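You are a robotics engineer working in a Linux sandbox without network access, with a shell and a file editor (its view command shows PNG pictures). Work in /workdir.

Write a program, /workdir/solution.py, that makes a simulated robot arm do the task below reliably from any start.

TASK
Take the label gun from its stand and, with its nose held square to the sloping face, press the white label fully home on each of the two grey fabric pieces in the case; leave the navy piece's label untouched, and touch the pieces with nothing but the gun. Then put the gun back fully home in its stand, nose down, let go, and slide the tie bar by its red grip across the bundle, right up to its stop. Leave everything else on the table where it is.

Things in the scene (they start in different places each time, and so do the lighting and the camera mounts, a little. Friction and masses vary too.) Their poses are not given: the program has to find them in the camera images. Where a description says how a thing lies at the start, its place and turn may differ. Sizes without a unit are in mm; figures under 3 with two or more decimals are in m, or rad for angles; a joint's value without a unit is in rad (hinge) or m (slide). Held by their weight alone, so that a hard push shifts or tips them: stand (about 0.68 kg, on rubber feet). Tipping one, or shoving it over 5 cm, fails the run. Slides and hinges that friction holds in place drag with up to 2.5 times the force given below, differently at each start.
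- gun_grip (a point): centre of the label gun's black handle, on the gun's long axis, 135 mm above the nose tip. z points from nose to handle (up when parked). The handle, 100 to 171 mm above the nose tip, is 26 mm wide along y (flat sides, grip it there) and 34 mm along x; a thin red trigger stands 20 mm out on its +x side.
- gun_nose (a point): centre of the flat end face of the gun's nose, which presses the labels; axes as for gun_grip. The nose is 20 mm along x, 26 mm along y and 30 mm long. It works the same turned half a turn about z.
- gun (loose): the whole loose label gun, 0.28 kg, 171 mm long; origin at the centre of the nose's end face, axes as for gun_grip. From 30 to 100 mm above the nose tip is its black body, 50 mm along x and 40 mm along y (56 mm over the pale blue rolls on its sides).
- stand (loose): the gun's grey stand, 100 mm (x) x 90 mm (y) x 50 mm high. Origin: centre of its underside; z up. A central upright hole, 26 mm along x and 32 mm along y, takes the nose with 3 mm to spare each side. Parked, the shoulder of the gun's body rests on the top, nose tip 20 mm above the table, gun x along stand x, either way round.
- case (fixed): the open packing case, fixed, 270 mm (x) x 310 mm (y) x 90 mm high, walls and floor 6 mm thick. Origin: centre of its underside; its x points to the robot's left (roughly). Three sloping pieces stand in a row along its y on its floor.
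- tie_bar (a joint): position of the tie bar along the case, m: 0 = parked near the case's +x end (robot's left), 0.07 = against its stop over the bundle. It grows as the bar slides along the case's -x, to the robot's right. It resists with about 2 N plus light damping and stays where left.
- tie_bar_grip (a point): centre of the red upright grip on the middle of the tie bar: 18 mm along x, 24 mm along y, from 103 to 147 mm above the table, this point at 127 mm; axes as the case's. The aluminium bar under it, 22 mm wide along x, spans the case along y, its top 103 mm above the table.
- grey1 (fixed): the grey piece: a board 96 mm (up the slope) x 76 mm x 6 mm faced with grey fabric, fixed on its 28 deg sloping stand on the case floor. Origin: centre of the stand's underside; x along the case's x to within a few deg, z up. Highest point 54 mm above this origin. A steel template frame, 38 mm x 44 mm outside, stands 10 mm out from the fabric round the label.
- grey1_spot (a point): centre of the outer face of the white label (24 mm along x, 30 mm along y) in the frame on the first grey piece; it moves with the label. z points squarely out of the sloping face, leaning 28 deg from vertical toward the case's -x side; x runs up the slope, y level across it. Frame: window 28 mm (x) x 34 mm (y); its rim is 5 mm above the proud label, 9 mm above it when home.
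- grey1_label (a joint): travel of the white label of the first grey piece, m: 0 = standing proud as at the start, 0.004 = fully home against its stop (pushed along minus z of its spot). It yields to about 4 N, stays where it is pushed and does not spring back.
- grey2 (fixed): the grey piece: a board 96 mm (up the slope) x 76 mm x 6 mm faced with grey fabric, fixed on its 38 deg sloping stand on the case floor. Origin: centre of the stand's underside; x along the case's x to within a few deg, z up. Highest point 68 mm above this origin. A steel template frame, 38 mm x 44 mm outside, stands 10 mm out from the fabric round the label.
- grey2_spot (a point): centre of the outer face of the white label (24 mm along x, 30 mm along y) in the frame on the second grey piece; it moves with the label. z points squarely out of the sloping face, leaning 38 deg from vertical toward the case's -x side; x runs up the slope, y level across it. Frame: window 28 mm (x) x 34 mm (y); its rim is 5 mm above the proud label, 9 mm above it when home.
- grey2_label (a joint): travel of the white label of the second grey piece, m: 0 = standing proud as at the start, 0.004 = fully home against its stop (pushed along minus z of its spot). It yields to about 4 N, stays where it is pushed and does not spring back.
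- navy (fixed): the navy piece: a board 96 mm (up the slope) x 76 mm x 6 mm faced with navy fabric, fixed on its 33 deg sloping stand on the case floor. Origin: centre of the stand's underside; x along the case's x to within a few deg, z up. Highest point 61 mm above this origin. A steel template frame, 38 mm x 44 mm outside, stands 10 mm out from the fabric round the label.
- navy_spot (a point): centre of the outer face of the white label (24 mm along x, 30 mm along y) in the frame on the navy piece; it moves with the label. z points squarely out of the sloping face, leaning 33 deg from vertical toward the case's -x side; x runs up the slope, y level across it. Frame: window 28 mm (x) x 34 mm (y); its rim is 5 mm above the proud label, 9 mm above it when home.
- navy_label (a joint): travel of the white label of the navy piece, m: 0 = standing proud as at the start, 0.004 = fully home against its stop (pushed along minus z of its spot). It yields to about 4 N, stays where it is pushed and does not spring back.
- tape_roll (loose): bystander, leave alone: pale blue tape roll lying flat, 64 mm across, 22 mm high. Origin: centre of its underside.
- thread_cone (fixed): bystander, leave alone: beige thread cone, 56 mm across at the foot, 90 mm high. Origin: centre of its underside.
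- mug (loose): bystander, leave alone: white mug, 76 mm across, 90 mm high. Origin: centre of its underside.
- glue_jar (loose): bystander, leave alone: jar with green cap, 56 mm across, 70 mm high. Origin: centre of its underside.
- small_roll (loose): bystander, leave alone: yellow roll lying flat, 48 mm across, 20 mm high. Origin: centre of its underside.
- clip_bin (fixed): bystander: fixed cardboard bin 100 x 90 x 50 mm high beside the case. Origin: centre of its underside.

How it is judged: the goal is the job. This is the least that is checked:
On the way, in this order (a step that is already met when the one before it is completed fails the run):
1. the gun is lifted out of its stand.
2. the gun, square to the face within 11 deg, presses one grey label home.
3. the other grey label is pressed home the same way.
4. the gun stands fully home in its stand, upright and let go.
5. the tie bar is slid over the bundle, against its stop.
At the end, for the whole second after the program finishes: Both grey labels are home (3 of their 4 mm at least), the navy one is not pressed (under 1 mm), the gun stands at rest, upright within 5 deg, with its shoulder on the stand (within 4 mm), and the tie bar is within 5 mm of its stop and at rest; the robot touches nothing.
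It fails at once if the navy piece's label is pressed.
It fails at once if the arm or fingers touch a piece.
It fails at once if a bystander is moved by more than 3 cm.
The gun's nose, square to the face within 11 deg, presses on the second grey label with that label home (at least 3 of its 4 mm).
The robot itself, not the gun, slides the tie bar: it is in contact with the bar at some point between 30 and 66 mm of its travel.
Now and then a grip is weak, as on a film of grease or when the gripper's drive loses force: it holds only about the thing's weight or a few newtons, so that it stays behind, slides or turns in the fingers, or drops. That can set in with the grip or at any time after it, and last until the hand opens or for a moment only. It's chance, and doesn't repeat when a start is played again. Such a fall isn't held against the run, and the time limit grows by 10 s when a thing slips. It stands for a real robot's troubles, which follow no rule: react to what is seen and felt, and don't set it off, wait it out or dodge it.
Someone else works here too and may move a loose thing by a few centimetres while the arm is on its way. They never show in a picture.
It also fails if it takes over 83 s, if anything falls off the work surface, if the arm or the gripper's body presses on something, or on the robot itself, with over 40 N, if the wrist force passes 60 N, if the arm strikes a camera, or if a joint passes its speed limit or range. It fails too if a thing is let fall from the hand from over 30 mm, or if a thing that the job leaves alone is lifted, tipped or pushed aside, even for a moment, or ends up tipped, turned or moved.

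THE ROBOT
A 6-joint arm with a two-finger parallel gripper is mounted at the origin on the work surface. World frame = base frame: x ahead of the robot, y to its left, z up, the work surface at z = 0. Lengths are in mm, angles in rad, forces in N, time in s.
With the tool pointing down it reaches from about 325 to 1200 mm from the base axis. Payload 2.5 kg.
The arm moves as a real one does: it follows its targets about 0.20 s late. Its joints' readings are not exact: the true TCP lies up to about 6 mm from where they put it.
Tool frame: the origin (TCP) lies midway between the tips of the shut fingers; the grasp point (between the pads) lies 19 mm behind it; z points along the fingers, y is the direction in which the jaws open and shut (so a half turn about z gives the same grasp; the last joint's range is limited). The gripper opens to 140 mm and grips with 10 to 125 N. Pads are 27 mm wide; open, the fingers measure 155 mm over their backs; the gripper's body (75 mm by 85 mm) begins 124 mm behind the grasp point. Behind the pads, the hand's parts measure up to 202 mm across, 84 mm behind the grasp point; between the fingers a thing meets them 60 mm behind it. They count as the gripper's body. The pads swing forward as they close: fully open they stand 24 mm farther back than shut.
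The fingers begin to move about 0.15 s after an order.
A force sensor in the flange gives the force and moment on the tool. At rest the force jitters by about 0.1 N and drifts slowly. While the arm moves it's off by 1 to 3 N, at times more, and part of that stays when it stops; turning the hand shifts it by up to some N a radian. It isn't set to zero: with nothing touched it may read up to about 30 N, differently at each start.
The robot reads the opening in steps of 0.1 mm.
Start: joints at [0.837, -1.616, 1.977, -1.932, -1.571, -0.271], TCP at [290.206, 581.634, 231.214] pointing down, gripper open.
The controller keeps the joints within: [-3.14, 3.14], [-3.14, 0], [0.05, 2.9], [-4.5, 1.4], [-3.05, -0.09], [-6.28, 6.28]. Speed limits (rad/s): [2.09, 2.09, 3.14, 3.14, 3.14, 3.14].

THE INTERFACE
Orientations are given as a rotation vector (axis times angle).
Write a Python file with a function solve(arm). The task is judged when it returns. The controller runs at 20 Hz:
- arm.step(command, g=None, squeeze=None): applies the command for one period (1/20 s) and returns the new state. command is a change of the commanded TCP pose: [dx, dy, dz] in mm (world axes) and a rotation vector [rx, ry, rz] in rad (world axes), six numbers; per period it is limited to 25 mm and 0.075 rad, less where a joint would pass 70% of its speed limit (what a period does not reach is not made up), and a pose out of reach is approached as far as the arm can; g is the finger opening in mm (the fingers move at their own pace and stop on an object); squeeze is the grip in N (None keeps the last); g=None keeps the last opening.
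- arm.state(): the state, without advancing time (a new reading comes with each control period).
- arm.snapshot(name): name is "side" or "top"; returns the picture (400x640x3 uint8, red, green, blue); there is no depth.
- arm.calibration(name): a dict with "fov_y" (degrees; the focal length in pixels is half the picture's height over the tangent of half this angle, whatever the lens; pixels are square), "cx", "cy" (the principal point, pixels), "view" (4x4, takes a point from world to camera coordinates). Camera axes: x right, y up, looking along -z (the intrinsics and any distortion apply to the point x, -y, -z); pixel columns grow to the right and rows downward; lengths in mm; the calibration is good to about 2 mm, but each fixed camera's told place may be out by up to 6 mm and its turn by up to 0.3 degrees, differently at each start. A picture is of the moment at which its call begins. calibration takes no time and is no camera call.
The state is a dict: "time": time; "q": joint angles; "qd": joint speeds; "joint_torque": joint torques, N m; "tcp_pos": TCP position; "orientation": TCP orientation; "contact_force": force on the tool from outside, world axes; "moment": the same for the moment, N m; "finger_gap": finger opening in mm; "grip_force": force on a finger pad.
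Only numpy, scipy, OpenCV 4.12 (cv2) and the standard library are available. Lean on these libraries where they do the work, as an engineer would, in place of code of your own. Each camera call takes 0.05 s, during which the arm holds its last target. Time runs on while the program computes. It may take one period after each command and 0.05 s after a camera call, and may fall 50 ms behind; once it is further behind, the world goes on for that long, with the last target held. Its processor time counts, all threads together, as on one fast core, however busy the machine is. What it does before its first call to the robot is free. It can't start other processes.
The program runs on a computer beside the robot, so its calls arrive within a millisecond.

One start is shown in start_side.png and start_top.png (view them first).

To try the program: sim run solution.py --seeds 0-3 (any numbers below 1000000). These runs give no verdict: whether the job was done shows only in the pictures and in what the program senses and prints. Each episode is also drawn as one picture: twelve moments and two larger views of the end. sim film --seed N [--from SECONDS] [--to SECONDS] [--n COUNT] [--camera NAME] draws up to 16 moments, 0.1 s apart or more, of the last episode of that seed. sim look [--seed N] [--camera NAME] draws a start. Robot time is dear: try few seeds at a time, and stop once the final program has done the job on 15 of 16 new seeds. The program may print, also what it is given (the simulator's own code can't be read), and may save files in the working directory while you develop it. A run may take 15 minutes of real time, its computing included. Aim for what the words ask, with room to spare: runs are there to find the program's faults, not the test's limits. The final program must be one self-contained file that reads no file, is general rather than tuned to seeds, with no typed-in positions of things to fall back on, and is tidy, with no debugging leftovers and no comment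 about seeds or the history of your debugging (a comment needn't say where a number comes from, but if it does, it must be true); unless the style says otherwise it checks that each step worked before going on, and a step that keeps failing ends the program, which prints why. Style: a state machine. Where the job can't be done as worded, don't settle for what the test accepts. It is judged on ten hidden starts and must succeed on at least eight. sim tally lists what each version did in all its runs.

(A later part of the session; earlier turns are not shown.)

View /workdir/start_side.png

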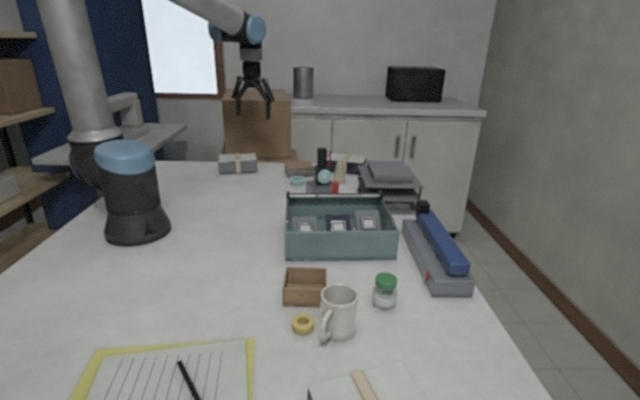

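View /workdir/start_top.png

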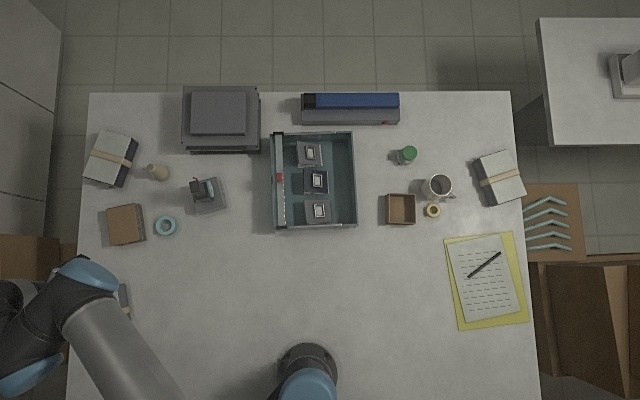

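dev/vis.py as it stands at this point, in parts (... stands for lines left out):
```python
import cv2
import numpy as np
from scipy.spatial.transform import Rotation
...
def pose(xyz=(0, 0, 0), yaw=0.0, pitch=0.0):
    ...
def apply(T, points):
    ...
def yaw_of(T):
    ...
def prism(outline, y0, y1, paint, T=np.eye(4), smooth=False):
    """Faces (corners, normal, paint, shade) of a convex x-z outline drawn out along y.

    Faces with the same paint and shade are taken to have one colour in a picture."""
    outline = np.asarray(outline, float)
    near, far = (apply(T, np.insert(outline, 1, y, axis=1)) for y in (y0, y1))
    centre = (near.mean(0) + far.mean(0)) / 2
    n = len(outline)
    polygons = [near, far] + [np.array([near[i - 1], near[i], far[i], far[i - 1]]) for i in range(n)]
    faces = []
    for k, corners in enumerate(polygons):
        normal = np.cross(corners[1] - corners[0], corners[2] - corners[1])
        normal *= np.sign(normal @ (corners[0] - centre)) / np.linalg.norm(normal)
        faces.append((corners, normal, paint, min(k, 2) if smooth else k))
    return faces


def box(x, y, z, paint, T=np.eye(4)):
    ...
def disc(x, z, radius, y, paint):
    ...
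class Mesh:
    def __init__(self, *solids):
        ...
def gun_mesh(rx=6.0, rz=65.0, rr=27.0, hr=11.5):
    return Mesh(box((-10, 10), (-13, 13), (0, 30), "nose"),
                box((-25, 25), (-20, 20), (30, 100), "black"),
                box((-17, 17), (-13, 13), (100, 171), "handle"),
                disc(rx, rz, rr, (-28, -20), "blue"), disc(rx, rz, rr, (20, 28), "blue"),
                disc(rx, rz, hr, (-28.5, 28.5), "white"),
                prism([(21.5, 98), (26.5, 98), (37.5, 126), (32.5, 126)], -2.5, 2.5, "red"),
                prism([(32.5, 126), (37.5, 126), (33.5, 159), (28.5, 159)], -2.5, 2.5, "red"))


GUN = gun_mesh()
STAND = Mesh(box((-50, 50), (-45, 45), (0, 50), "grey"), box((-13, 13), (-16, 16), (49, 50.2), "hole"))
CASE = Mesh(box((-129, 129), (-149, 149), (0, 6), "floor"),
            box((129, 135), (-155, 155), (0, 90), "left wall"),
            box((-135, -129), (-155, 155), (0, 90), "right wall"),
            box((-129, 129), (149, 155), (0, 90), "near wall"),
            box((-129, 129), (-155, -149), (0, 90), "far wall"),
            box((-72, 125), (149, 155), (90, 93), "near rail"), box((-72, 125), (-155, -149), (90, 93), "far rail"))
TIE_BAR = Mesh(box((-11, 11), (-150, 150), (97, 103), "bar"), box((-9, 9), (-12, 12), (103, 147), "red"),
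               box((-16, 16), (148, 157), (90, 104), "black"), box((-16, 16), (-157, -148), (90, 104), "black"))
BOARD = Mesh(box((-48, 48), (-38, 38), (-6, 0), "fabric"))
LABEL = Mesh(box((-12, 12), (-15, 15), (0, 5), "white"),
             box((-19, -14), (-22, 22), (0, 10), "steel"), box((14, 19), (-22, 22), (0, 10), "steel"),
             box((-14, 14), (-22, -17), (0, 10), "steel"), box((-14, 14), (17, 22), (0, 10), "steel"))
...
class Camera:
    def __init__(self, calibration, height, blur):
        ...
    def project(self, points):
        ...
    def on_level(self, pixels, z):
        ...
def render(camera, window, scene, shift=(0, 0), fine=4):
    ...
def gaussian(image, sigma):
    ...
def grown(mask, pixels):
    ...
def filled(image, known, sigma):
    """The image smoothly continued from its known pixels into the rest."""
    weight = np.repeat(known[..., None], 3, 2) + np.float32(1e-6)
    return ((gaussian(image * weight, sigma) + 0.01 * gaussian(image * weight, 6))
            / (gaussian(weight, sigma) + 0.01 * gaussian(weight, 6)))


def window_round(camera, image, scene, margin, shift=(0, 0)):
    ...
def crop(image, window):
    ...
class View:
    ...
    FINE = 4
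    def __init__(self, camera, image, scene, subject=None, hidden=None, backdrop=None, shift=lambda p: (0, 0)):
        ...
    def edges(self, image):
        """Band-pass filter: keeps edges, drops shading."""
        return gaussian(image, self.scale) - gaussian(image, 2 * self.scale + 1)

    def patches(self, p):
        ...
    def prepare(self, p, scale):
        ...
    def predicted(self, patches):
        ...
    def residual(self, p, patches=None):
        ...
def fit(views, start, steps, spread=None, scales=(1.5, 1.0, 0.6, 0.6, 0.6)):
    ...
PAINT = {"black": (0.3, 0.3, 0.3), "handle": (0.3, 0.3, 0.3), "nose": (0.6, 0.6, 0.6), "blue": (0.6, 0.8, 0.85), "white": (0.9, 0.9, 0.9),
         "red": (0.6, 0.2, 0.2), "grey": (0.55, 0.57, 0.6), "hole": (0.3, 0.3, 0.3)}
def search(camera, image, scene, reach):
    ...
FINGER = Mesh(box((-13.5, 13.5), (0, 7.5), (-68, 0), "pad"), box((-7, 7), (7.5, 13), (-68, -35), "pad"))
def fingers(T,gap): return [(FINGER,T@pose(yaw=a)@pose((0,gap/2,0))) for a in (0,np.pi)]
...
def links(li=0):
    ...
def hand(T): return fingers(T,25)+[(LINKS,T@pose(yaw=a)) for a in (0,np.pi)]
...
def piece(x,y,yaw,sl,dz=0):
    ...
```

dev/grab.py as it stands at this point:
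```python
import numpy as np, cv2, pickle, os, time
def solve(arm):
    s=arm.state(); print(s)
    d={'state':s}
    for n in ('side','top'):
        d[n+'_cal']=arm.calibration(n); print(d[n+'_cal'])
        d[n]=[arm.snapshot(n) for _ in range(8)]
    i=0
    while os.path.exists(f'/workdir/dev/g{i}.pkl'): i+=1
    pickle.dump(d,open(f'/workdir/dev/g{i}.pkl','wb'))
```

```bash
cd /workdir; cat > solution.py <<'E'
"""Press the two grey labels with the label gun, park the gun and close the tie bar.

Things are found by fitting rendered models to the pictures. Poses are 4x4 transforms in the
"scene" frame, the world as the top camera sees it. The side camera and the arm are both a few
millimetres out from that frame, so their errors are measured where they matter: at the stand and
over each label. Contacts are made slowly and judged by the force sensor. Lengths are in mm.
"""
import cv2
import numpy as np
from scipy.spatial.transform import Rotation, Slerp

cv2.setNumThreads(1)

RATE = 20
GREY_SLOPES, NAVY_SLOPE = np.radians([28, 38]), np.radians(33)
RIM_HEIGHT, LABEL_TRAVEL = 5, 4      # above and below the face of a proud label
PARKED_HEIGHT, NOSE_LENGTH = 20, 30
HANDLE_WIDTH = 26
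BAR_STOP = 39                        # the tie bar's place along the case's x when at its stop
CARRY_HEIGHT = 175                   # of the nose: clears the tie bar's grip
OPEN_GAP, OPEN_SETBACK = 80, 6       # opening round the handle, and how far back the pads then stand
SQUEEZE = 100
LOOK_HEIGHT = 60                     # of the nose above a label while it is aimed
PRESS_FORCE = 14                     # a label yields to 10 N at most
STIFFNESS = 17                       # N/mm, of the arm against a hard stop


# ---------------------------------------------------------------- geometry

def pose(xyz=(0, 0, 0), yaw=0.0, pitch=0.0):
    """A turn about z, then about the new y, placed at xyz."""
    T = np.eye(4)
    c, s, cp, sp = np.cos(yaw), np.sin(yaw), np.cos(pitch), np.sin(pitch)
    T[:3, :3] = [[c * cp, -s, c * sp], [s * cp, c, s * sp], [-sp, 0, cp]]
    T[:3, 3] = xyz
    return T


def up(height):
    return pose((0, 0, height))


def at_height(T, z):
    return up(z - T[2, 3]) @ T


def apply(T, points):
    return np.asarray(points, float) @ T[:3, :3].T + T[:3, 3]


def yaw_of(T):
    return np.arctan2(-T[0, 1], T[1, 1])


inv = np.linalg.inv
HALF_TURN = pose(yaw=np.pi)
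DOWN = np.diag([1.0, -1, -1, 1])
GRASP = up(120) @ DOWN               # the tool in the gun's frame
ROLL = pose((6, 0, 65))              # the centre of the gun's rolls


def handy(T, tool):
    """Tool pose on a thing at T that works either way round, the way that suits the wrist."""
    return max(T @ tool, T @ HALF_TURN @ tool, key=lambda option: option[0, 0] + option[1, 0])


def shifted(gun, change):
    """The gun slid (x, z) and turned in the plane of the pads."""
    return gun @ ROLL @ pose((change[0], 0, change[1]), pitch=change[2]) @ inv(ROLL)


# ---------------------------------------------------------------- models

def prism(outline, y, paint, T=np.eye(4), smooth=False):
    """Faces (corners, normal, paint, shade) of a convex x-z outline drawn out along y.

    Faces of one mesh with the same paint and shade make a patch, which has one colour in a picture."""
    near, far = (apply(T, np.insert(np.array(outline, float), 1, end, axis=1)) for end in y)
    centre = (near.mean(0) + far.mean(0)) / 2
    sides = [np.array([near[i - 1], near[i], far[i], far[i - 1]]) for i in range(len(outline))]
    faces = []
    for k, corners in enumerate([near, far] + sides):
        normal = np.cross(corners[1] - corners[0], corners[2] - corners[1])
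        normal *= np.sign(normal @ (corners[0] - centre)) / np.linalg.norm(normal)
        faces.append((corners, normal, paint, min(k, 2) if smooth else k))
    return faces


def box(x, y, z, paint):
    return prism([(x[0], z[0]), (x[1], z[0]), (x[1], z[1]), (x[0], z[1])], y, paint)


def disc(radius, y, paint):
    angles = np.linspace(0, 2 * np.pi, 16, endpoint=False)
    return prism(radius * np.c_[np.cos(angles), np.sin(angles)], y, paint, ROLL, smooth=True)


class Mesh:
    def __init__(self, *solids):
        faces = [face for solid in solids for face in solid]
        self.points = np.vstack([face[0] for face in faces])
        self.starts = np.cumsum([0] + [len(face[0]) for face in faces])
        self.normals = np.array([face[1] for face in faces])
        patches = sorted({face[2:] for face in faces})
        self.paints = [paint for paint, _ in patches]
        self.patch = [patches.index(face[2:]) for face in faces]


GUN = Mesh(box((-10, 10), (-13, 13), (0, 30), "nose"),
           box((-25, 25), (-20, 20), (30, 100), "body"),
           box((-17, 17), (-13, 13), (100, 171), "handle"),
           disc(27, (-27.5, -20), "roll"), disc(27, (20, 27.5), "roll"), disc(11.5, (-28, 28), "hub"),
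           prism([(21.5, 98), (26.5, 98), (37.5, 126), (32.5, 126)], (-2.5, 2.5), "trigger"),
           prism([(32.5, 126), (37.5, 126), (33.5, 159), (28.5, 159)], (-2.5, 2.5), "trigger"))
STAND = Mesh(box((-50, 50), (-45, 45), (0, 50), "stand"), box((-13, 13), (-16, 16), (49, 50.2), "hole"))
CASE = Mesh(box((-129, 129), (-149, 149), (0, 6), "floor"),
            box((129, 135), (-155, 155), (0, 90), "left wall"),
            box((-135, -129), (-155, 155), (0, 90), "right wall"),
            box((-129, 129), (149, 155), (0, 90), "near wall"),
            box((-129, 129), (-155, -149), (0, 90), "far wall"),
            box((-72, 125), (149, 155), (90, 93), "near rail"),
            box((-72, 125), (-155, -149), (90, 93), "far rail"))
TIE_BAR = Mesh(box((-11, 11), (-150, 150), (97, 103), "bar"), box((-9, 9), (-12, 12), (103, 147), "grip"),
               box((-16, 16), (148, 157), (90, 104), "shoe"), box((-16, 16), (-157, -148), (90, 104), "shoe"))
PIECE = Mesh(box((-48, 48), (-38, 38), (-11, -5), "fabric"), box((-12, 12), (-15, 15), (-5, 0), "label"),
             box((-19, -14), (-22, 22), (-5, 5), "frame"), box((14, 19), (-22, 22), (-5, 5), "frame"),
             box((-14, 14), (-22, -17), (-5, 5), "frame"), box((-14, 14), (17, 22), (-5, 5), "frame"))
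PIECE_FOOT = Mesh(box((-43, 43), (-38, 38), (6, 9), "foot"))
FINGER = Mesh(box((-13.5, 13.5), (0, 7.5), (-68, 0), "pad"), box((-7, 7), (7.5, 13), (-68, -35), "pad"))
LINKS = Mesh(prism([(13, -66), (26, -66), (26, -104), (12, -104)], (-13.5, 13.5), "link", pose(yaw=np.pi / 2)),
             prism([(26, -66), (44, -76), (42, -84), (26, -81)], (-10, 10), "link", pose(yaw=np.pi / 2)),
             prism([(32, -80), (44, -76), (51, -104), (40, -104)], (-12, 12), "link", pose(yaw=np.pi / 2)))
PALM = Mesh(box((-25, 25), (-75, 75), (-130, 0), "palm"))

# Rough colours, with the table as white, for the first search.
PAINT = {"body": (0.3, 0.3, 0.3), "handle": (0.3, 0.3, 0.3), "nose": (0.45, 0.45, 0.45),
         "roll": (0.6, 0.8, 0.85), "hub": (0.8, 0.8, 0.8), "trigger": (0.6, 0.2, 0.2),
         "stand": (0.55, 0.57, 0.6), "hole": (0.3, 0.3, 0.3)}


def fingers(tool, gap):
    return [(FINGER, tool @ turn @ pose((0, gap / 2, 0))) for turn in (np.eye(4), HALF_TURN)]


def hand_with_gun(tool, gun):
    return [(GUN, gun), (LINKS, tool), (LINKS, tool @ HALF_TURN)] + fingers(tool, HANDLE_WIDTH - 1)


def gun_in_stand(gun):
    return [(GUN, gun), (STAND, gun @ up(-PARKED_HEIGHT))]


def case_with_bar(case, bar):
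    return [(CASE, case), (TIE_BAR, case @ pose((bar, 0, 0)))]


def label_spot(x, y, yaw, slope):
    return pose((x, y, 15 + 48 * np.sin(slope) + 5 * np.cos(slope)), yaw, -slope)


def pieces(spots):
    feet = [pose((*apply(spot, (0, 0, -5))[:2], 0), yaw_of(spot)) for spot in spots]
    return [(PIECE, spot) for spot in spots] + [(PIECE_FOOT, foot) for foot in feet]


# ---------------------------------------------------------------- model fitting

class Camera:
    def __init__(self, calibration, blur, size=(640, 400)):
        self.view = np.array(calibration["view"], float) * [[1], [-1], [-1], [1]]
        self.focal = size[1] / 2 / np.tan(np.radians(calibration["fov_y"]) / 2)
        self.centre = np.array([calibration["cx"], calibration["cy"]], float)
        self.position = inv(self.view)[:3, 3]
        self.blur, self.size = blur, np.array(size)

    def project(self, points):
        p = apply(self.view, points)
        return self.focal * p[..., :2] / p[..., 2:] + self.centre

    def on_plane(self, pixels, point, normal=(0, 0, 1)):
        """Where the rays of these pixels meet the plane through the point."""
        xy = (np.asarray(pixels, float) - self.centre) / self.focal
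        rays = np.concatenate([xy, np.ones_like(xy[..., :1])], -1) @ self.view[:3, :3]
        return self.position + rays * ((point - self.position) @ normal / (rays @ normal))[..., None]

    def window(self, scene, margin, shift=(0, 0)):
        """The part (u0, v0, u1, v1) of the picture round a list of (mesh, pose)."""
        pixels = np.vstack([self.project(apply(T, mesh.points)) for mesh, T in scene]) + shift
        low = np.clip(pixels.min(0) - margin, 0, self.size - 4).astype(int)
        return (*low, *np.clip(pixels.max(0) + margin + 1, low + 4, self.size).astype(int))

    def render(self, window, scene, shift, fine):
        """The number of the patch (0: none) seen in each sub-pixel of the window."""
        u0, v0, u1, v1 = window
        h, w = (v1 - v0) * fine, (u1 - u0) * fine
        patches, nearness = np.zeros((h, w), np.uint8), np.zeros((h, w), np.float32)
        centre = (self.centre + shift - (u0, v0) + 0.5) * fine - 0.5
        xs = ((np.arange(w) - centre[0]) / (self.focal * fine)).astype(np.float32)
        ys = ((np.arange(h) - centre[1]) / (self.focal * fine)).astype(np.float32)[:, None]
        first = 1
        for mesh, T in scene:
            M = self.view @ T
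            points, normals, starts = apply(M, mesh.points), mesh.normals @ M[:3, :3].T, mesh.starts[:-1]
            pixels = self.focal * fine * points[:, :2] / points[:, 2:] + centre
            offsets = np.sum(normals * points[starts], 1)
            lows = np.clip(np.floor(np.minimum.reduceat(pixels, starts)), 0, (w, h)).astype(int)
            highs = np.clip(np.ceil(np.maximum.reduceat(pixels, starts)) + 1, 0, (w, h)).astype(int)
            for i in np.flatnonzero((offsets < -1) & (highs > lows).all(1)):
                (x0, y0), (x1, y1) = lows[i], highs[i]
                inside = np.zeros((y1 - y0, x1 - x0), np.uint8)
                corners = np.rint((pixels[starts[i]:mesh.starts[i + 1]] - lows[i]) * 16).astype(np.int32)
                cv2.fillConvexPoly(inside, corners, 1, shift=4)
                a, b, c = (normals[i] / offsets[i]).tolist()
                near = a * xs[x0:x1] + (b * ys[y0:y1] + c)
                wins = inside.view(bool) & (near > nearness[y0:y1, x0:x1])
                np.copyto(nearness[y0:y1, x0:x1], near, where=wins)
                np.copyto(patches[y0:y1, x0:x1], first + mesh.patch[i], where=wins)
            first += len(mesh.paints)
        return patches

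    def hidden_by(self, scene, shift=(0, 0), before=None):
        """Mask of the picture that the scene covers; with `before`, only what is nearer than that pose."""
        if before is not None:
            scene = [item for item in scene if (self.view @ item[1])[2, 3] < (self.view @ before)[2, 3]]
        return grown(self.render((0, 0, *self.size), scene, shift, 1) > 0, 2)


def gaussian(image, sigma):
    return cv2.GaussianBlur(image, (0, 0), sigma, borderType=cv2.BORDER_REPLICATE).reshape(image.shape)


def edges(image, scale):
    """Band-pass filter: keeps edges, drops shading."""
    return gaussian(image, scale) - gaussian(image, 2 * scale + 1)


def grown(mask, pixels):
    return cv2.dilate(mask.astype(np.uint8), np.ones((2 * pixels + 1,) * 2, np.uint8)) > 0


def filled(image, known, sigma):
    """The image smoothly continued from its known pixels into the rest."""
    weight = np.repeat(known[..., None], 3, 2) + np.float32(1e-6)
    return ((gaussian(image * weight, sigma) + 0.01 * gaussian(image * weight, 6))
            / (gaussian(weight, sigma) + 0.01 * gaussian(weight, 6)))


def crop(image, window):
    return image[window[1]:window[3], window[0]:window[2]]


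class View:
    """A picture to be explained by `scene(p)`, a list of (mesh, pose) that depends on parameters p.

    Only the surroundings of the first `subject` items count (None: all). `shift` corrects the
    camera's aim in pixels (a pair, or a function of p), `hidden` masks pixels out, and `backdrop`
    is an earlier picture without the subject."""

    FINE = 4

    def __init__(self, camera, image, scene, subject=None, shift=(0, 0), hidden=None, backdrop=None):
        self.camera, self.image, self.scene, self.subject = camera, image, scene, subject
        self.shift = shift if callable(shift) else lambda p: shift
        self.hidden = np.zeros(image.shape[:2], bool) if hidden is None else hidden
        self.backdrop = backdrop

    def prepare(self, p, scale):
        """Choose the pixels to compare and solve for the colour of each patch."""
        scene = self.scene(p)
        self.scale = scale
        self.window = self.camera.window(scene[:self.subject], 4 + 2 * scale, self.shift(p))
        seen, free = crop(self.image, self.window), ~crop(self.hidden, self.window)
        h, w = free.shape
        count, own = (1 + sum(len(mesh.paints) for mesh, _ in part) for part in (scene, scene[:self.subject]))
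        cell = (np.arange(h * self.FINE) // self.FINE * w)[:, None] + np.arange(w * self.FINE) // self.FINE
        cover = np.bincount((cell * count + self.patches(p)).ravel(), minlength=h * w * count)
        cover = cover.reshape(h, w, count).astype(np.float32) / self.FINE ** 2
        self.used = grown(cover[..., 1:own].sum(2) > 0.3, int(1.5 + scale)) & free
        if not self.used.any():
            return False
        clear = ~grown(cover[..., 0] < 0.7, 1) & free
        if self.backdrop is None:
            self.behind = filled(seen, clear, 1.5)
        else:
            backdrop = crop(self.backdrop, self.window) + 5
            self.behind = backdrop * filled(seen / backdrop, clear, 2.5)
        shown = np.flatnonzero(cover.any((0, 1))[1:]) + 1
        soft = gaussian(np.ascontiguousarray(cover[..., shown]), self.camera.blur)
        rest = seen - gaussian(cover[..., :1] * self.behind, self.camera.blur)
        self.basis, self.target = edges(soft, scale)[self.used], edges(seen, scale)[self.used]
        A = np.vstack([self.basis, 0.2 * soft[self.used]])
        b = np.vstack([edges(rest, scale)[self.used], 0.2 * rest[self.used]])
        colours = np.linalg.solve(A.T @ A + 1e-3 * np.eye(len(shown)), A.T @ b + 1e-3 * seen[self.used].mean(0))
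        self.palette = np.zeros((256, 1, 4), np.float32)
        self.palette[0, 0, 3] = 1
        self.palette[shown, 0, :3] = np.clip(colours, 0, 300)
        return True

    def patches(self, p):
        return self.camera.render(self.window, self.scene(p), self.shift(p), self.FINE)

    def predicted(self, p):
        paint = cv2.LUT(cv2.merge([self.patches(p)] * 4), self.palette)
        paint = cv2.resize(paint, self.used.shape[::-1], interpolation=cv2.INTER_AREA)
        return gaussian(paint[..., :3] + paint[..., 3:] * self.behind, self.camera.blur)

    def residual(self, p):
        return edges(self.predicted(p), self.scale)[self.used] - self.target

    def misfit(self, p, scale=0.8):
        """The share of the edges' energy that the scene leaves unexplained."""
        if not self.prepare(p, scale):
            return 1.0
        return float(np.sum(self.residual(p) ** 2) / np.sum(self.target ** 2))

    def normal_equations(self, p, steps, scale):
        if not self.prepare(p, scale):
            return 0, 0
        r = self.residual(p)
        J = np.stack([(self.residual(p + d) - self.residual(p - d)) / 2 for d in np.diag(steps)], 2)
        size = np.sum(r ** 2, 1)
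        noise = np.average(size, weights=np.sqrt(np.sum(J ** 2, (1, 2))) + 1e-6) + 0.1
        root = (noise + size / 5)[:, None] ** -0.5
        # What a change of colours could explain says nothing about the parameters.
        B = self.basis * root
        both = np.dstack([J, r]).reshape(len(r), -1) * root
        both -= B @ np.linalg.solve(B.T @ B + 0.02 / noise * np.eye(B.shape[1]), B.T @ both)
        J, r = np.split(both.reshape(3 * len(r), -1), [-1], axis=1)
        return J.T @ J, J.T @ r[:, 0]


def fit(views, start, steps, scales=(2, 1.5, 1, 0.6, 0.6, 0.6), spread=np.inf):
    """Robust Gauss-Newton fit, coarse to fine. Returns the parameters and the views' mean misfit.

    `steps` move the picture by about half a pixel; `spread` is how far from `start` to expect the result."""
    start, steps = np.array(start, float), np.array(steps, float)
    prior = 1e-3 + (steps / spread) ** 2
    p = start.copy()
    for scale in scales:
        H, g = np.diag(prior), prior * (p - start) / steps
        for view in views:
            dH, dg = view.normal_equations(p, steps, scale)
            H, g = H + dH, g + dg
        p -= np.clip(np.linalg.solve(H, g), -4, 4) * steps
    return p, np.mean([view.misfit(p) for view in views])


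def whitened(image):
    """The picture with the table, which fills most of its lower middle, made white."""
    h, w = image.shape[:2]
    return image / np.median(image[h // 2:h * 7 // 8:4, w // 5:w * 4 // 5:4], (0, 1))


def search(camera, white, scene, reach, shift=(0, 0)):
    """Slide a rough drawing of the scene over a whitened picture: best correlation and its pixel offset."""
    window = camera.window(scene, 3, shift)
    palette = np.float32([(0.8, 0.8, 0.8)] + [PAINT[paint] for mesh, _ in scene for paint in mesh.paints])
    drawing = cv2.resize(palette[camera.render(window, scene, shift, 2)], None, fx=0.5, fy=0.5,
                         interpolation=cv2.INTER_AREA)
    u0, v0 = max(window[0] - reach, 0), max(window[1] - reach, 0)
    area = white[v0:window[3] + reach, u0:window[2] + reach]
    vivid = np.float32(4 * np.eye(3) - 1)
    scores = cv2.matchTemplate(edges(area @ vivid, 1), edges(drawing @ vivid, 1), cv2.TM_CCOEFF_NORMED)
    _, score, _, (u, v) = cv2.minMaxLoc(scores)
    return score, np.array([u + u0 - window[0], v + v0 - window[1]])


def blobs(mask):
    """(area, centre, pixels) of each blob of a mask."""
    count, labels, stats, centres = cv2.connectedComponentsWithStats(mask.astype(np.uint8))
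    return [(stats[i, cv2.CC_STAT_AREA], centres[i], np.argwhere(labels == i)[:, ::-1])
            for i in range(1, count) if stats[i, cv2.CC_STAT_AREA] > 7]


def teal(white, strength):
    r, g, b = cv2.split(gaussian(white, 0.7))
    return ((g + b) / 2 > strength * r) & (g > 0.9 * b) & (g < 1.12 * b)


# ---------------------------------------------------------------- perception

class Failure(Exception):
    """A step of the job can't be done."""


class Eyes:
    """Finds things in the pictures, and keeps the places of the fixed ones."""

    def __init__(self, arm):
        self.arm = arm
        self.top, self.side = Camera(arm.calibration("top"), 0.55), Camera(arm.calibration("side"), 1.0)
        self.first_top, self.first_side = self.picture("top", 3), self.picture("side", 3)
        self.case = self.bar = self.spots = self.greys = None
        self.case_shift, self.stand_shift = np.zeros(2), np.zeros(2)   # the side camera's aim error there

    def picture(self, name, count=2):
        return np.mean([self.arm.snapshot(name) for _ in range(count)], 0, dtype=np.float32)

    def case_scene(self):
        return case_with_bar(self.case, self.bar)

    def find_gun(self, top):
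        """Pose of the gun in its stand, searched for round every pale blue spot in reach."""
        white, found = whitened(top), []
        for area, centre, _ in blobs(teal(white, 1.13)):
            x, y, z = self.top.on_plane(centre, np.array([0, 0, 90]))
            if area < 300 and x > 250 and np.hypot(x, y) < 1000:
                def tried(yaw):
                    score, offset = search(self.top, white, gun_in_stand(pose((x, y, PARKED_HEIGHT), yaw)), 12)
                    return score, *self.top.on_plane(centre + offset, np.array([0, 0, z]))[:2], yaw
                rough = [tried(yaw) for yaw in np.radians(np.arange(0, 360, 30))]
                found += rough + [tried(yaw) for yaw in np.radians(np.arange(15, 360, 30)) if max(rough)[0] > 0.35]
        view = View(self.top, top, lambda p: gun_in_stand(pose((*p[:2], PARKED_HEIGHT), p[2])))
        fits = [fit([view], guess[1:], (1.5, 1.5, 0.04), (1.5, 1, 1)) for guess in sorted(found)[-3:]]
        if fits:
            p, misfit = fit([view], min(fits, key=lambda f: f[1])[0], (1.5, 1.5, 0.04), (0.6,) * 4)
            if misfit < 0.55:
                return pose((*p[:2], PARKED_HEIGHT), p[2])
        return None

    def find_stand(self, top, near):
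        """Where a gun would be parked in the empty stand, last seen with a gun at `near`."""
        white, (x, y, _), found = whitened(top), near[:3, 3], []
        for yaw in yaw_of(near) + np.radians(np.arange(-40, 41, 10)):
            score, offset = search(self.top, white, [(STAND, pose((x, y, 0), yaw))], 25)
            face = np.array([x, y, 50])
            found.append((score, *self.top.on_plane(self.top.project(face) + offset, face)[:2], yaw))
        view = View(self.top, top, lambda p: [(STAND, pose((*p[:2], 0), p[2]))])
        p, misfit = fit([view], max(found)[1:], (1.5, 1.5, 0.04))
        return pose((*p[:2], PARKED_HEIGHT), p[2]) if misfit < 0.6 else None

    def find_grip(self, top, near):
        """Top of the tie bar's red grip."""
        r, g, b = cv2.split(gaussian(whitened(top), 0.7))
        places = [self.top.on_plane(centre, np.array([0, 0, 143]))
                  for area, centre, _ in blobs(r > 1.5 * np.maximum(g, b)) if area > 15]
        places = [place for place in places if np.linalg.norm(place[:2] - near[:2]) < 160]
        if not places:
            raise Failure("the tie bar's red grip is not to be seen")
        return min(places, key=lambda place: np.linalg.norm(place[:2] - near[:2]))

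    def find_case(self, gun):
        top, side = self.first_top, self.first_side
        parts = blobs(cv2.morphologyEx(teal(whitened(top), 1.09).astype(np.uint8), cv2.MORPH_OPEN, np.ones((3, 3))))
        if not parts:
            raise Failure("the case is not to be seen")
        outline = self.top.on_plane(max(parts, key=lambda part: part[0])[2], np.array([0, 0, 80]))
        centre, _, angle = cv2.minAreaRect(outline[:, :2].astype(np.float32))
        yaw = np.radians((angle - 45) % 90 + 45)
        bar = BAR_STOP + 65
        x, y = self.find_grip(top, np.array(centre))[:2] - bar * np.array([np.cos(yaw), np.sin(yaw)])

        def scene(p):
            return case_with_bar(pose((*p[:2], 0), p[2]), p[3])
        hidden = self.side.hidden_by(gun_in_stand(gun), before=pose((x, y, 0)))
        views = [View(self.top, top, scene), View(self.side, side, scene, shift=lambda p: p[4:], hidden=hidden)]
        p, misfit = fit(views, (x, y, yaw, bar, 0, 0), (1.5, 1.5, 0.01, 1.5, 0.5, 0.5))
        if misfit > 0.7:
            raise Failure("the case does not look as described")
        self.case, self.bar, self.case_shift = pose((*p[:2], 0), p[2]), p[3], p[4:]

    def find_labels(self, gun):
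        """Find the three labels, which piece is navy, and which grey piece has which slope."""
        xs, ys = np.meshgrid(np.arange(-90.0, 90), np.arange(-140.0, 140))
        grid = apply(self.case, np.dstack([xs, ys, np.full_like(xs, 45)]))
        plan = cv2.remap(whitened(self.first_top), self.top.project(grid).astype(np.float32), None, cv2.INTER_LINEAR)
        whiteness = cv2.blur(plan.mean(2), (19, 27)) - cv2.blur(plan.mean(2), (55, 60))
        start, blueness = [], []
        for _ in range(3):
            peak = np.unravel_index(whiteness.argmax(), whiteness.shape)
            whiteness[np.abs(ys - ys[peak]) < 55] = -1
            start += [*grid[peak][:2], yaw_of(self.case)]
            ring = np.maximum(np.abs(xs - xs[peak] - 3), np.abs(ys - ys[peak]))
            r, g, b = np.median(plan[(ring > 25) & (ring < 34)], 0)
            blueness.append(2 * b / (r + g))
        order = np.argsort(blueness)
        if blueness[order[2]] - blueness[order[1]] < 0.08:
            raise Failure("the navy piece can't be told from the grey ones")

        def spots(p, slopes):
            return [label_spot(*p[3 * k:3 * k + 3], slopes[k]) for k in range(3)]

        def scene(p, slopes):
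            return pieces(spots(p, slopes)) + self.case_scene()
        hidden = self.side.hidden_by(gun_in_stand(gun), self.case_shift, before=self.case)
        options = []
        for greys in GREY_SLOPES, GREY_SLOPES[::-1]:
            slopes = np.array([*greys, NAVY_SLOPE])[np.argsort(order)]
            view = View(self.side, self.first_side, lambda _: scene(start, slopes), 3, lambda p: p, hidden)
            shift, misfit = fit([view], self.case_shift, (0.5, 0.5), (1, 0.6, 0.6), spread=0.3)
            options.append((misfit, slopes, shift))
        _, slopes, shift = min(options, key=lambda option: option[0])
        views = [View(self.top, self.first_top, lambda p: scene(p, slopes), 6),
                 View(self.side, self.first_side, lambda p: scene(p, slopes), 3, lambda p: p[9:], hidden)]
        p, misfit = fit(views, [*start, *shift], [1.5, 1.5, 0.03] * 3 + [0.5, 0.5], (1, 0.6, 0.6, 0.6))
        if misfit > 0.6:
            raise Failure("the pieces do not look as described")
        self.spots, self.case_shift = spots(p, slopes), p[9:]
        self.greys = [self.spots[k] for k in order[:2]]

    def side_shift(self, side, gun, start, tool=None):
        """The pixel shift that makes the side picture show the parked gun at this pose, and the misfit."""
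        hidden = self.side.hidden_by(self.case_scene(), self.case_shift, before=gun)
        if tool is not None:
            hidden |= self.side.hidden_by(fingers(tool, OPEN_GAP) + [(PALM, tool @ up(-60))], start)
        _, offset = search(self.side, whitened(side), [(GUN, gun)], 25, start)
        view = View(self.side, side, lambda _: gun_in_stand(gun), 1, lambda p: p, hidden)
        return min((fit([view], guess, (0.5, 0.5), (1.5, 1, 0.6, 0.6)) for guess in (start, start + offset)),
                   key=lambda f: f[1])

    def hand_error(self, side, tool):
        """How far the open hand is from this pose, across the side camera's line of sight."""
        def scene(p):
            return fingers(pose((p[0], 0, p[1])) @ tool @ up(-OPEN_SETBACK), OPEN_GAP)
        hidden = self.side.hidden_by([(PALM, tool @ up(-70))], self.stand_shift)
        view = View(self.side, side, scene, None, self.stand_shift, hidden, self.first_side)
        p, misfit = fit([view], (0, 0), (1.5, 1.5), (3, 2, 1.5, 1, 0.6), spread=6)
        return np.array([p[0], 0, p[1]]) * (misfit < 0.6)

    def gun_slip(self, side, tool, gun):
        """Slide (x, z) and turn of the held gun from where it should be above the stand; None if it isn't there."""
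        hidden = (self.side.hidden_by(self.case_scene(), self.case_shift, before=gun)
                  | self.side.hidden_by([(PALM, tool @ up(-70))], self.stand_shift))
        view = View(self.side, side, lambda p: hand_with_gun(tool, shifted(gun, p)), 1, self.stand_shift, hidden)
        steps = (1.5, 1.5, 0.03)
        fits = [fit([view], (0, 0, 0), steps)]
        if fits[0][1] > 0.3 or np.abs(fits[0][0] / steps).max() > 2:
            white, roll, found = whitened(side), (gun @ ROLL)[:3, 3], []
            for turn in np.radians(np.arange(-50, 51, 10)):
                score, offset = search(self.side, white, [(GUN, shifted(gun, (0, 0, turn)))], 35, self.stand_shift)
                place = self.side.on_plane(self.side.project(roll) + offset, roll, gun[:3, 1])
                found.append((score, *apply(inv(gun @ ROLL), place)[::2], turn))
            fits += [fit([view], guess[1:], steps) for guess in sorted(found)[-3:]]
        change, misfit = min(fits, key=lambda f: f[1])
        return change if misfit < 0.6 else None

    def stand_unchanged(self, before, side, gun):
        """Whether two side pictures show the empty stand alike."""
        stand = gun_in_stand(gun)[1:]
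        region = self.side.hidden_by(stand, self.stand_shift)
        region &= ~self.side.hidden_by(self.case_scene(), self.case_shift, before=gun)
        if region.sum() < 50:
            return False
        return np.corrcoef(*(edges(image, 1)[region].ravel() for image in (before, side)))[0, 1] > 0.8

    def aim(self, tool, held):
        """Over the case: the hand's offset from this pose, and the slide and turn of the gun in it."""
        top, side = self.picture("top"), self.picture("side")

        def scene(p):
            hand = pose(p[:3]) @ tool
            return hand_with_gun(hand, shifted(hand @ held, p[3:] if len(p) > 3 else (0, 0, 0)))
        palm = [(PALM, tool @ up(-104))]
        views = [View(self.top, top, scene, None, (0, 0), self.top.hidden_by(palm), self.first_top),
                 View(self.side, side, scene, None, self.case_shift, self.side.hidden_by(palm, self.case_shift),
                      self.first_side)]
        error, misfit = fit(views, (0, 0, 0), (1.5, 1.5, 1.5), (3, 2, 1.5, 1, 0.6, 0.6, 0.6))
        p, loose_misfit = fit(views, (*error, 0, 0, 0), (1.5,) * 5 + (0.03,), (2, 1, 0.6, 0.6))
        return error, misfit, p[3:], loose_misfit

    def bar_place(self, top):
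        """The tie bar's place along the case."""
        start = apply(inv(self.case), self.find_grip(top, self.case[:3, 3]))[0]
        view = View(self.top, top, lambda p: case_with_bar(self.case, p[0])[::-1] + pieces(self.spots), 1)
        return fit([view], (start,), (1.5,), (1, 0.6, 0.6))[0][0]


# ---------------------------------------------------------------- motion

class Dropped(Exception):
    """The gun has left the fingers."""


class Robot:
    """Moves the tool in the scene frame; `error` is where the arm's own origin lies in that frame."""

    def __init__(self, arm):
        self.arm, self.state = arm, arm.state()
        self.error = np.zeros(3)
        self.holding = False
        self.command = self.tool()

    def tool(self):
        T = pose(self.state["tcp_pos"] + self.error)
        T[:3, :3] = Rotation.from_rotvec(self.state["orientation"]).as_matrix()
        return T

    def target(self):
        return pose(self.error) @ self.command

    def step(self, target=None, gap=None, squeeze=None):
        command = self.command if target is None else pose(-self.error) @ target
        turn = Rotation.from_matrix(command[:3, :3] @ self.command[:3, :3].T).as_rotvec()
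        self.state = self.arm.step([*(command - self.command)[:3, 3], *turn], g=gap, squeeze=squeeze)
        self.command = command
        if self.holding and self.state["finger_gap"] < HANDLE_WIDTH / 2:
            self.holding = False
            raise Dropped

    def wait(self, periods, **hand):
        for _ in range(periods):
            self.step(**hand)

    def mean(self, key, periods=3):
        readings = []
        for _ in range(periods):
            self.step()
            readings.append(self.state[key])
        return np.mean(readings, 0)

    def settle(self):
        for _ in range(15):
            self.step()
            if np.abs(self.state["qd"]).max() < 0.006:
                break
        # Whatever the controller cut from a command is lost, so count on from where the arm is.
        if np.linalg.norm((self.tool() - self.target())[:3, 3]) > 3:
            self.command = pose(-self.error) @ self.tool()

    def travel(self, *waypoints, speed=300, gap=None):
        """Move through the waypoints with rounded corners and come to rest."""
        poses = np.array([self.target(), *waypoints])
        turns = Rotation.from_matrix(poses[:, :3, :3])
        spans = np.maximum(np.linalg.norm(np.diff(poses[:, :3, 3], axis=0), axis=1) / speed,
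                           (turns[1:] * turns[:-1].inv()).magnitude() / 1.0)
        knots = np.r_[0, np.cumsum(spans + 1e-6)]
        ramp = int(np.clip(knots[-1] * RATE + 2, 3, 9))
        times = np.clip(np.arange(2 - ramp, knots[-1] * RATE + ramp) / RATE, 0, knots[-1])
        path = [np.interp(times, knots, poses[:, i, 3]) for i in range(3)] + [times]
        path = np.array([np.convolve(row, np.ones(ramp) / ramp, "valid") for row in path])
        for place, turn in zip(path[:3].T, Slerp(knots, turns)(np.clip(path[3], 0, knots[-1])).as_matrix()):
            target = pose(place)
            target[:3, :3] = turn
            self.step(target, gap)
        self.settle()

    def push(self, direction, legs, limit):
        """Move along a direction by (distance, speed) legs until the force against it passes the limit.

        Returns the travel and the force at each period, and whether the limit was met; if so the
        tool stays pressed on with about that force."""
        start, zero, trace = self.target(), self.mean("contact_force"), []
        advances = [np.full(n := int(np.ceil(distance / speed * RATE)), distance / n) for distance, speed in legs]
        for reach in np.cumsum(np.concatenate(advances + [np.zeros(4)])):
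            self.step(pose(reach * direction) @ start)
            trace.append(((self.tool() - start)[:3, 3] @ direction, (zero - self.state["contact_force"]) @ direction))
            if trace[-1][1] > limit:
                self.step(pose((trace[-1][0] + limit / STIFFNESS) * direction) @ start)
                return *np.transpose(trace), True
        return *np.transpose(trace), False


# ---------------------------------------------------------------- the job

class Job:
    """The state machine: each state is a method that returns the next one."""

    MOST_VISITS = {"aim": 12, "press": 10, "reach_gun": 8, "insert": 8, "hover": 10}

    def __init__(self, arm):
        self.robot, self.eyes = Robot(arm), Eyes(arm)
        self.home = self.robot.tool()
        self.park = None                 # the gun's pose when in its stand
        self.held = None                 # the gun in the tool's frame
        self.stand_error = np.zeros(3)   # the arm's error at the stand
        self.case_error = None           # and over the case
        self.empty_stand = None          # side picture taken just after the gun was lifted out
        self.labels = []                 # spots still to be pressed
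        self.misses = 0                  # presses or insertions in a row that met an edge

    def run(self):
        state, visits = self.survey, {}
        while state:
            name = state.__name__
            visits[name] = visits.get(name, 0) + 1
            if visits[name] > self.MOST_VISITS.get(name, 5):
                raise Failure(f"step '{name}' keeps failing")
            try:
                state = state()
            except Dropped:
                state = self.because("the gun fell from the fingers", self.gun_lost)

    def because(self, reason, state):
        print(f"{self.robot.state['time']:.1f} s: {reason}")
        return state

    def holding_at(self, gun):
        """The tool pose that puts the held gun here."""
        return gun @ inv(self.held)

    def gun(self):
        return self.robot.tool() @ self.held

    def raised(self):
        """The tool lifted straight up, if need be, to where it can cross the table."""
        tool = self.robot.target()
        lowest = (tool @ self.held if self.robot.holding else tool @ up(55))[2, 3]
        return up(max(CARRY_HEIGHT - lowest, 0)) @ tool

    def clear_view(self):
        """Swing the arm out past the stand and take a top picture."""
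        start = self.raised()
        bearing = np.arctan2(self.park[1, 3], self.park[0, 3])
        aside = pose(yaw=bearing + np.copysign(0.65, bearing)) @ pose((600, 0, 0))
        self.robot.travel(start, pose((*(aside - start)[:2, 3], 0)) @ start)
        return self.eyes.picture("top")

    def note_parked_gun(self, top, side):
        self.park = self.eyes.find_gun(top)
        if self.park is None:
            raise Failure("the gun is not to be seen standing in its stand")
        if self.eyes.case is None:
            self.eyes.find_case(self.park)
        self.eyes.stand_shift, _ = self.eyes.side_shift(side, self.park, self.eyes.case_shift)

    # ---- taking the gun

    def survey(self):
        self.note_parked_gun(self.eyes.first_top, self.eyes.first_side)
        self.eyes.find_labels(self.park)
        self.labels = sorted(self.eyes.greys, key=lambda spot: -spot[0, 3])
        return self.reach_gun

    def look_for_gun(self):
        self.note_parked_gun(self.clear_view(), self.eyes.picture("side"))
        return self.reach_gun

    def gun_in_place(self, side):
        shift, misfit = self.eyes.side_shift(side, self.park, self.eyes.stand_shift, self.robot.tool())
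        return misfit < 0.6 and np.all(np.abs(shift - self.eyes.stand_shift) < (1.5, 0.8))

    def reach_gun(self):
        robot = self.robot
        robot.error = self.stand_error.copy()
        grasp = handy(self.park, GRASP)
        robot.travel(self.raised(), up(95) @ grasp, gap=OPEN_GAP)
        side = self.eyes.picture("side")
        if not self.gun_in_place(side):
            return self.because("the gun has been moved", self.look_for_gun)
        robot.error += self.eyes.hand_error(side, robot.tool())
        robot.travel(up(70) @ grasp, grasp, speed=120)
        if not self.gun_in_place(self.eyes.picture("side")):
            return self.because("the gun has been moved", self.look_for_gun)
        return self.grip

    def grip(self):
        """Close slowly, centre the hand on the handle once a finger touches it, then squeeze."""
        robot = self.robot
        grasp = robot.target()
        zero = robot.mean("moment")
        for gap in np.arange(HANDLE_WIDTH + 34, HANDLE_WIDTH - 4, -1.3):
            robot.step(gap=gap, squeeze=10)
            moment = (robot.state["moment"] - zero) @ grasp[:3, 0]
            if abs(moment) > 0.08:
                touch = robot.state["finger_gap"]
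                robot.step(gap=touch + 2)
                robot.error += np.sign(moment) * max(touch - HANDLE_WIDTH, 0) / 2 * grasp[:3, 1]
                robot.travel(grasp, speed=40)
                break
        for gap in np.arange(robot.state["finger_gap"], HANDLE_WIDTH - 6, -3):
            robot.step(gap=gap)
        robot.wait(2)
        robot.wait(5, gap=0, squeeze=SQUEEZE)
        if abs(robot.state["finger_gap"] - HANDLE_WIDTH) > 4:
            robot.wait(8, gap=OPEN_GAP)
            return self.because("the fingers missed the handle", self.look_for_gun)
        self.stand_error, self.held, robot.holding = robot.error.copy(), inv(grasp) @ self.park, True
        return self.lift

    def slip_at_stand(self, side):
        """Measure the gun in the hand; True if it has slipped, and `held` is then corrected."""
        change = self.eyes.gun_slip(side, self.robot.tool(), self.gun())
        if change is None:
            raise Failure("the gun is not to be seen in the hand")
        if np.all(np.abs(change) < (2, 3, 0.035)):
            return False
        self.held = shifted(self.held, change)
        return True

    def lift(self):
        self.robot.travel(self.holding_at(up(NOSE_LENGTH + 12) @ self.park), speed=80)
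        side = self.eyes.picture("side")
        slipped = self.slip_at_stand(side)
        self.misses = 0
        if slipped and self.gun()[2, 3] < PARKED_HEIGHT + NOSE_LENGTH - 3:
            return self.because("the gun stayed behind in its stand", self.seat)
        self.empty_stand = side
        if slipped:
            return self.because("the gun slid in the fingers", self.hover)
        return self.carry_to_case

    # ---- pressing the labels

    def over_label(self, height):
        return handy(self.labels[0] @ up(height), inv(self.held))

    def carry_to_case(self):
        self.robot.error = (self.stand_error if self.case_error is None else self.case_error).copy()
        approach = (CARRY_HEIGHT - self.labels[0][2, 3]) / self.labels[0][2, 2]
        self.robot.travel(self.raised(), self.over_label(approach), self.over_label(LOOK_HEIGHT))
        return self.aim

    def sight(self):
        """Correct the arm's error from a look at the held gun; False if the gun has slipped."""
        error, misfit, change, loose_misfit = self.eyes.aim(self.robot.tool(), self.held)
        if misfit > 0.55 or (loose_misfit < 0.85 * misfit and np.any(np.abs(change) > (5, 5, 0.07))):
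            return False
        self.robot.error += error
        self.case_error = self.robot.error.copy()
        return True

    def aim(self):
        if not self.sight():
            return self.because("the gun has slipped in the fingers", self.carry_to_stand)
        return self.press

    def press(self):
        """Push square to the face. A label gives way and then meets its stop; the frame's rim is hard at once."""
        robot, spot = self.robot, self.labels[0]
        aside = pose([(0, 0, 0), (3.5, 0, 0), (-3.5, 0, 0), (0, 3.5, 0), (0, -3.5, 0)][self.misses])
        start = RIM_HEIGHT + 4
        robot.travel(*(handy(spot @ aside @ up(height), inv(self.held)) for height in (start + 15, start)), speed=80)
        travel, force, stopped = robot.push(-spot[:3, 2], [(start + LABEL_TRAVEL + 6, 5)], PRESS_FORCE)
        depth = travel[-1] - start
        if stopped and depth < (LABEL_TRAVEL - RIM_HEIGHT) / 2:
            self.misses += 1
            robot.travel(robot.target() @ up(-10), speed=60)
            if self.misses < 5:
                return self.because("the nose met the frame", self.press)
        elif stopped:
            robot.wait(5)
        robot.travel(robot.target() @ up(-15), self.over_label(LOOK_HEIGHT), speed=100)
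        if self.misses == 5:
            return self.because("the nose does not find the frame's window", self.carry_to_stand)
        if not stopped:
            return self.because("the gun gave way in the fingers", self.carry_to_stand)
        return self.check_press

    def check_press(self):
        """The stop that was felt was the label's only if the gun has kept its place in the hand."""
        before, self.misses = self.robot.error.copy(), 0
        if not self.sight() or np.linalg.norm(self.robot.error - before) > 3.5:
            return self.because("the gun slipped while pressing", self.carry_to_stand)
        self.labels.pop(0)
        if not self.labels:
            return self.carry_to_stand
        self.robot.travel(self.over_label(LOOK_HEIGHT), speed=200)
        return self.aim

    # ---- parking the gun

    def carry_to_stand(self):
        robot = self.robot
        tool = robot.target()
        back = tool @ up(-max(CARRY_HEIGHT - self.gun()[2, 3], 0) / -tool[2, 2])
        robot.error, self.misses = self.stand_error.copy(), 0
        robot.travel(back, self.holding_at(at_height(self.park, CARRY_HEIGHT)),
                     self.holding_at(up(NOSE_LENGTH + 60) @ self.park))
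        if self.slip_at_stand(self.eyes.picture("side")):
            return self.because("the gun sits differently in the fingers", self.hover)
        return self.hover

    def hover(self):
        """Hold the nose just over the hole and see that gun and stand are where they should be."""
        self.robot.travel(self.holding_at(up(NOSE_LENGTH + 12) @ self.park), speed=120)
        side = self.eyes.picture("side")
        if self.slip_at_stand(side):
            return self.because("the gun slid in the fingers", self.hover)
        if self.empty_stand is not None and not self.eyes.stand_unchanged(self.empty_stand, side, self.park):
            return self.because("the stand seems to have been moved", self.look_for_stand)
        return self.insert

    def look_for_stand(self):
        park = self.eyes.find_stand(self.clear_view(), self.park)
        if park is None:
            raise Failure("the stand is not to be seen")
        self.park, self.empty_stand = park, None
        self.robot.travel(self.holding_at(at_height(park, CARRY_HEIGHT)))
        return self.hover

    def insert(self):
        robot = self.robot
        aside = [(0, 0), (0, 0), (0, 4), (0, -4), (4, 0), (-4, 0)][self.misses % 6]
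        robot.travel(self.holding_at(self.park @ pose((*aside, NOSE_LENGTH + 5))), speed=60)
        _, _, blocked = robot.push(np.array([0, 0, -1]), [(11, 8)], 2.5)
        if not blocked:
            return self.seat
        self.misses += 1
        robot.travel(up(12) @ robot.target(), speed=60)
        return self.because("the nose met the top of the stand", self.look_for_stand if self.misses == 1 else self.hover)

    def seat(self):
        """Lower the gun until its shoulder rests on the stand, and look before letting go."""
        robot = self.robot
        height = self.gun()[2, 3] - PARKED_HEIGHT
        legs = [(height - 5, 20), (10, 6)] if height > 5 else [(max(height, 0) + 3, 6)]
        robot.push(np.array([0, 0, -1]), legs, 4)
        robot.settle()
        self.slip_at_stand(self.eyes.picture("side"))
        if self.gun()[2, 3] > PARKED_HEIGHT + NOSE_LENGTH / 2:
            robot.travel(up(25) @ robot.target(), speed=60)
            return self.because("the gun did not go down into the stand", self.look_for_stand)
        return self.release

    def release(self):
        robot = self.robot
        robot.holding = False
        for gap in np.linspace(HANDLE_WIDTH, OPEN_GAP, 8):
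            robot.step(gap=gap)
        robot.wait(3)
        robot.travel(robot.target() @ up(-95), speed=200)
        if not self.gun_in_place(self.eyes.picture("side")):
            self.note_parked_gun(self.clear_view(), self.eyes.picture("side"))
        return self.reach_gun if self.labels else self.slide_bar

    def gun_lost(self):
        self.robot.wait(10, gap=OPEN_GAP)
        self.note_parked_gun(self.clear_view(), self.eyes.picture("side"))
        return self.reach_gun if self.labels else self.slide_bar

    # ---- the tie bar

    def slide_bar(self):
        """Take the red grip with the jaws along the slide and move it until it meets its stop."""
        robot, eyes = self.robot, self.eyes
        robot.error = self.case_error.copy()
        grasp = handy(eyes.case @ pose((eyes.bar - 2, 0, 118), np.pi / 2), DOWN)
        robot.travel(self.raised(), at_height(grasp, self.raised()[2, 3]), up(50) @ grasp, gap=55)
        robot.travel(grasp, speed=100)
        for gap in np.arange(40, 8, -3):
            robot.step(gap=gap, squeeze=20)
        robot.wait(3)
        way = eyes.bar - 2 - BAR_STOP
        if 14 < robot.state["finger_gap"] < 22:
            legs = [(way - 8, 40), (18, 6)] if way > 8 else [(max(way, 0) + 10, 6)]
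            robot.push(-eyes.case[:3, 0], legs, 12)
            robot.wait(3)
            robot.travel(robot.tool())
        robot.wait(7, gap=55)
        return self.check_job

    def check_job(self):
        start = self.raised()
        self.robot.travel(start, pose((*(self.home - start)[:2, 3], 0)) @ start, speed=350)
        top = self.eyes.picture("top")
        self.eyes.bar = self.eyes.bar_place(top)
        if self.eyes.bar > BAR_STOP + 4:
            return self.because("the tie bar is short of its stop", self.slide_bar)
        if self.eyes.find_gun(top) is None:
            raise Failure("the gun is no longer standing in its stand")
        return self.because("done: both grey labels pressed, gun parked, tie bar at its stop", None)


def solve(arm):
    try:
        Job(arm).run()
    except Failure as failure:
        print(f"gave up: {failure}")
E
cat > dev/t7.py <<'E'
import sys,time,pickle;sys.path.insert(0,'/workdir')
import solution as S,numpy as np
np.set_printoptions(precision=2,suppress=True,linewidth=170)
class A:
    def __init__(s,i): s.d=pickle.load(open(f'/workdir/dev/g{i}.pkl','rb'));s.k=0
    def calibration(s,n): return s.d[n+'_cal']
    def snapshot(s,n): s.k+=1;return s.d[n][s.k%8]
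    def state(s): return s.d['state']
of=S.fit;M=[]
def f(*a,**k):
    r=of(*a,**k);M.append(r[1]);return r
S.fit=f
for i in range(12):
    M.clear();j=S.Job(A(i));t=time.time();j.survey();e=j.eyes
    print(i,round(time.time()-t,1),j.park[:2,3],np.degrees(S.yaw_of(j.park)).round(1),'bar',e.bar.round(1),e.case_shift,e.stand_shift,[(int(s[0,3]),round(np.degrees(np.arccos(s[2,2])))) for s in e.spots],np.array(M))
E
OMP_NUM_THREADS=1 python3 dev/t7.py
```

```text
0 1.9 [488.96 340.75] 8.4 bar 99.2 [-1.58  0.27] [-1.81 -0.34] [(446, 33), (541, 28), (639, 38)] [0.38 0.23 0.24 0.22 0.31 0.21 0.2  0.19 0.36 0.19]
1 1.8 [471.55 342.29] -3.8 bar 100.7 [2.09 2.42] [2.26 1.31] [(425, 33), (521, 28), (618, 38)] [0.25 0.3  0.24 0.24 0.38 0.19 0.19 0.41 0.14 0.18]
2 2.0 [510.44 361.96] -14.6 bar 107.8 [-0.83 -0.36] [-0.47 -0.27] [(578, 33), (676, 28), (487, 38)] [0.29 0.4  0.3  0.29 0.24 0.27 0.27 0.34 0.29 0.3 ]
3 1.9 [562.28 256.65] -11.4 bar 103.0 [0.19 1.18] [0.99 1.87] [(662, 33), (475, 28), (570, 38)] [0.39 0.33 0.3  0.3  0.33 0.24 0.24 0.5  0.29 0.28]
4 1.7 [462.47 242.97] 6.0 bar 103.4 [-0.45 -0.88] [-0.92 -0.95] [(639, 33), (542, 28), (446, 38)] [0.3  0.22 0.23 0.22 0.33 0.13 0.13 0.39 0.2  0.19]
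5 2.1 [546.7  301.66] -11.3 bar 102.8 [0.58 0.25] [-0.01 -0.84] [(577, 33), (673, 28), (483, 38)] [0.36 0.24 0.24 0.24 0.5  0.13 0.14 0.47 0.14 0.17]
6 2.0 [552.58 315.36] 12.5 bar 98.6 [-1.25 -0.46] [-1.33 -0.71] [(675, 33), (577, 28), (485, 38)] [0.4  0.31 0.25 0.25 0.39 0.2  0.2  0.44 0.18 0.2 ]
7 1.8 [ 551.43 -320.03] -5.6 bar 96.8 [ 1.52 -0.57] [ 0.92 -2.1 ] [(548, 33), (455, 38), (640, 28)] [0.35 0.25 0.24 0.25 0.34 0.34 0.34 0.63 0.18 0.19]
8 1.8 [ 564.79 -329.  ] -4.2 bar 105.8 [-0.13  1.34] [0.1  0.82] [(473, 33), (660, 38), (568, 28)] [0.33 0.24 0.23 0.24 0.46 0.22 0.22 0.34 0.11 0.14]
9 1.8 [ 492.81 -329.86] 12.7 bar 105.7 [-4.15  0.07] [-4.29  0.71] [(444, 33), (538, 28), (636, 38)] [0.46 0.23 0.23 0.23 0.32 0.21 0.21 0.42 0.18 0.19]
Traceback (most recent call last):
  File "/workdir/dev/t7.py", line 14, in <module>
    M.clear();j=S.Job(A(i));t=time.time();j.survey();e=j.eyes
                                          ~~~~~~~~^^
  File "/workdir/solution.py", line 719, in survey
    self.note_parked_gun(self.eyes.first_top, self.eyes.first_side)
    ~~~~~~~~~~~~~~~~~~~~^^^^^^^^^^^^^^^^^^^^^^^^^^^^^^^^^^^^^^^^^^^
  File "/workdir/solution.py", line 713, in note_parked_gun
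    self.eyes.find_case(self.park)
    ~~~~~~~~~~~~~~~~~~~^^^^^^^^^^^
  File "/workdir/solution.py", line 451, in find_case
    x, y = self.find_grip(top, np.array(centre))[:2] - bar * np.array([np.cos(yaw), np.sin(yaw)])
           ~~~~~~~~~~~~~~^^^^^^^^^^^^^^^^^^^^^^^
  File "/workdir/solution.py", line 439, in find_grip
    raise Failure("the tie bar's red grip is not to be seen")
solution.Failure: the tie bar's red grip is not to be seen
```

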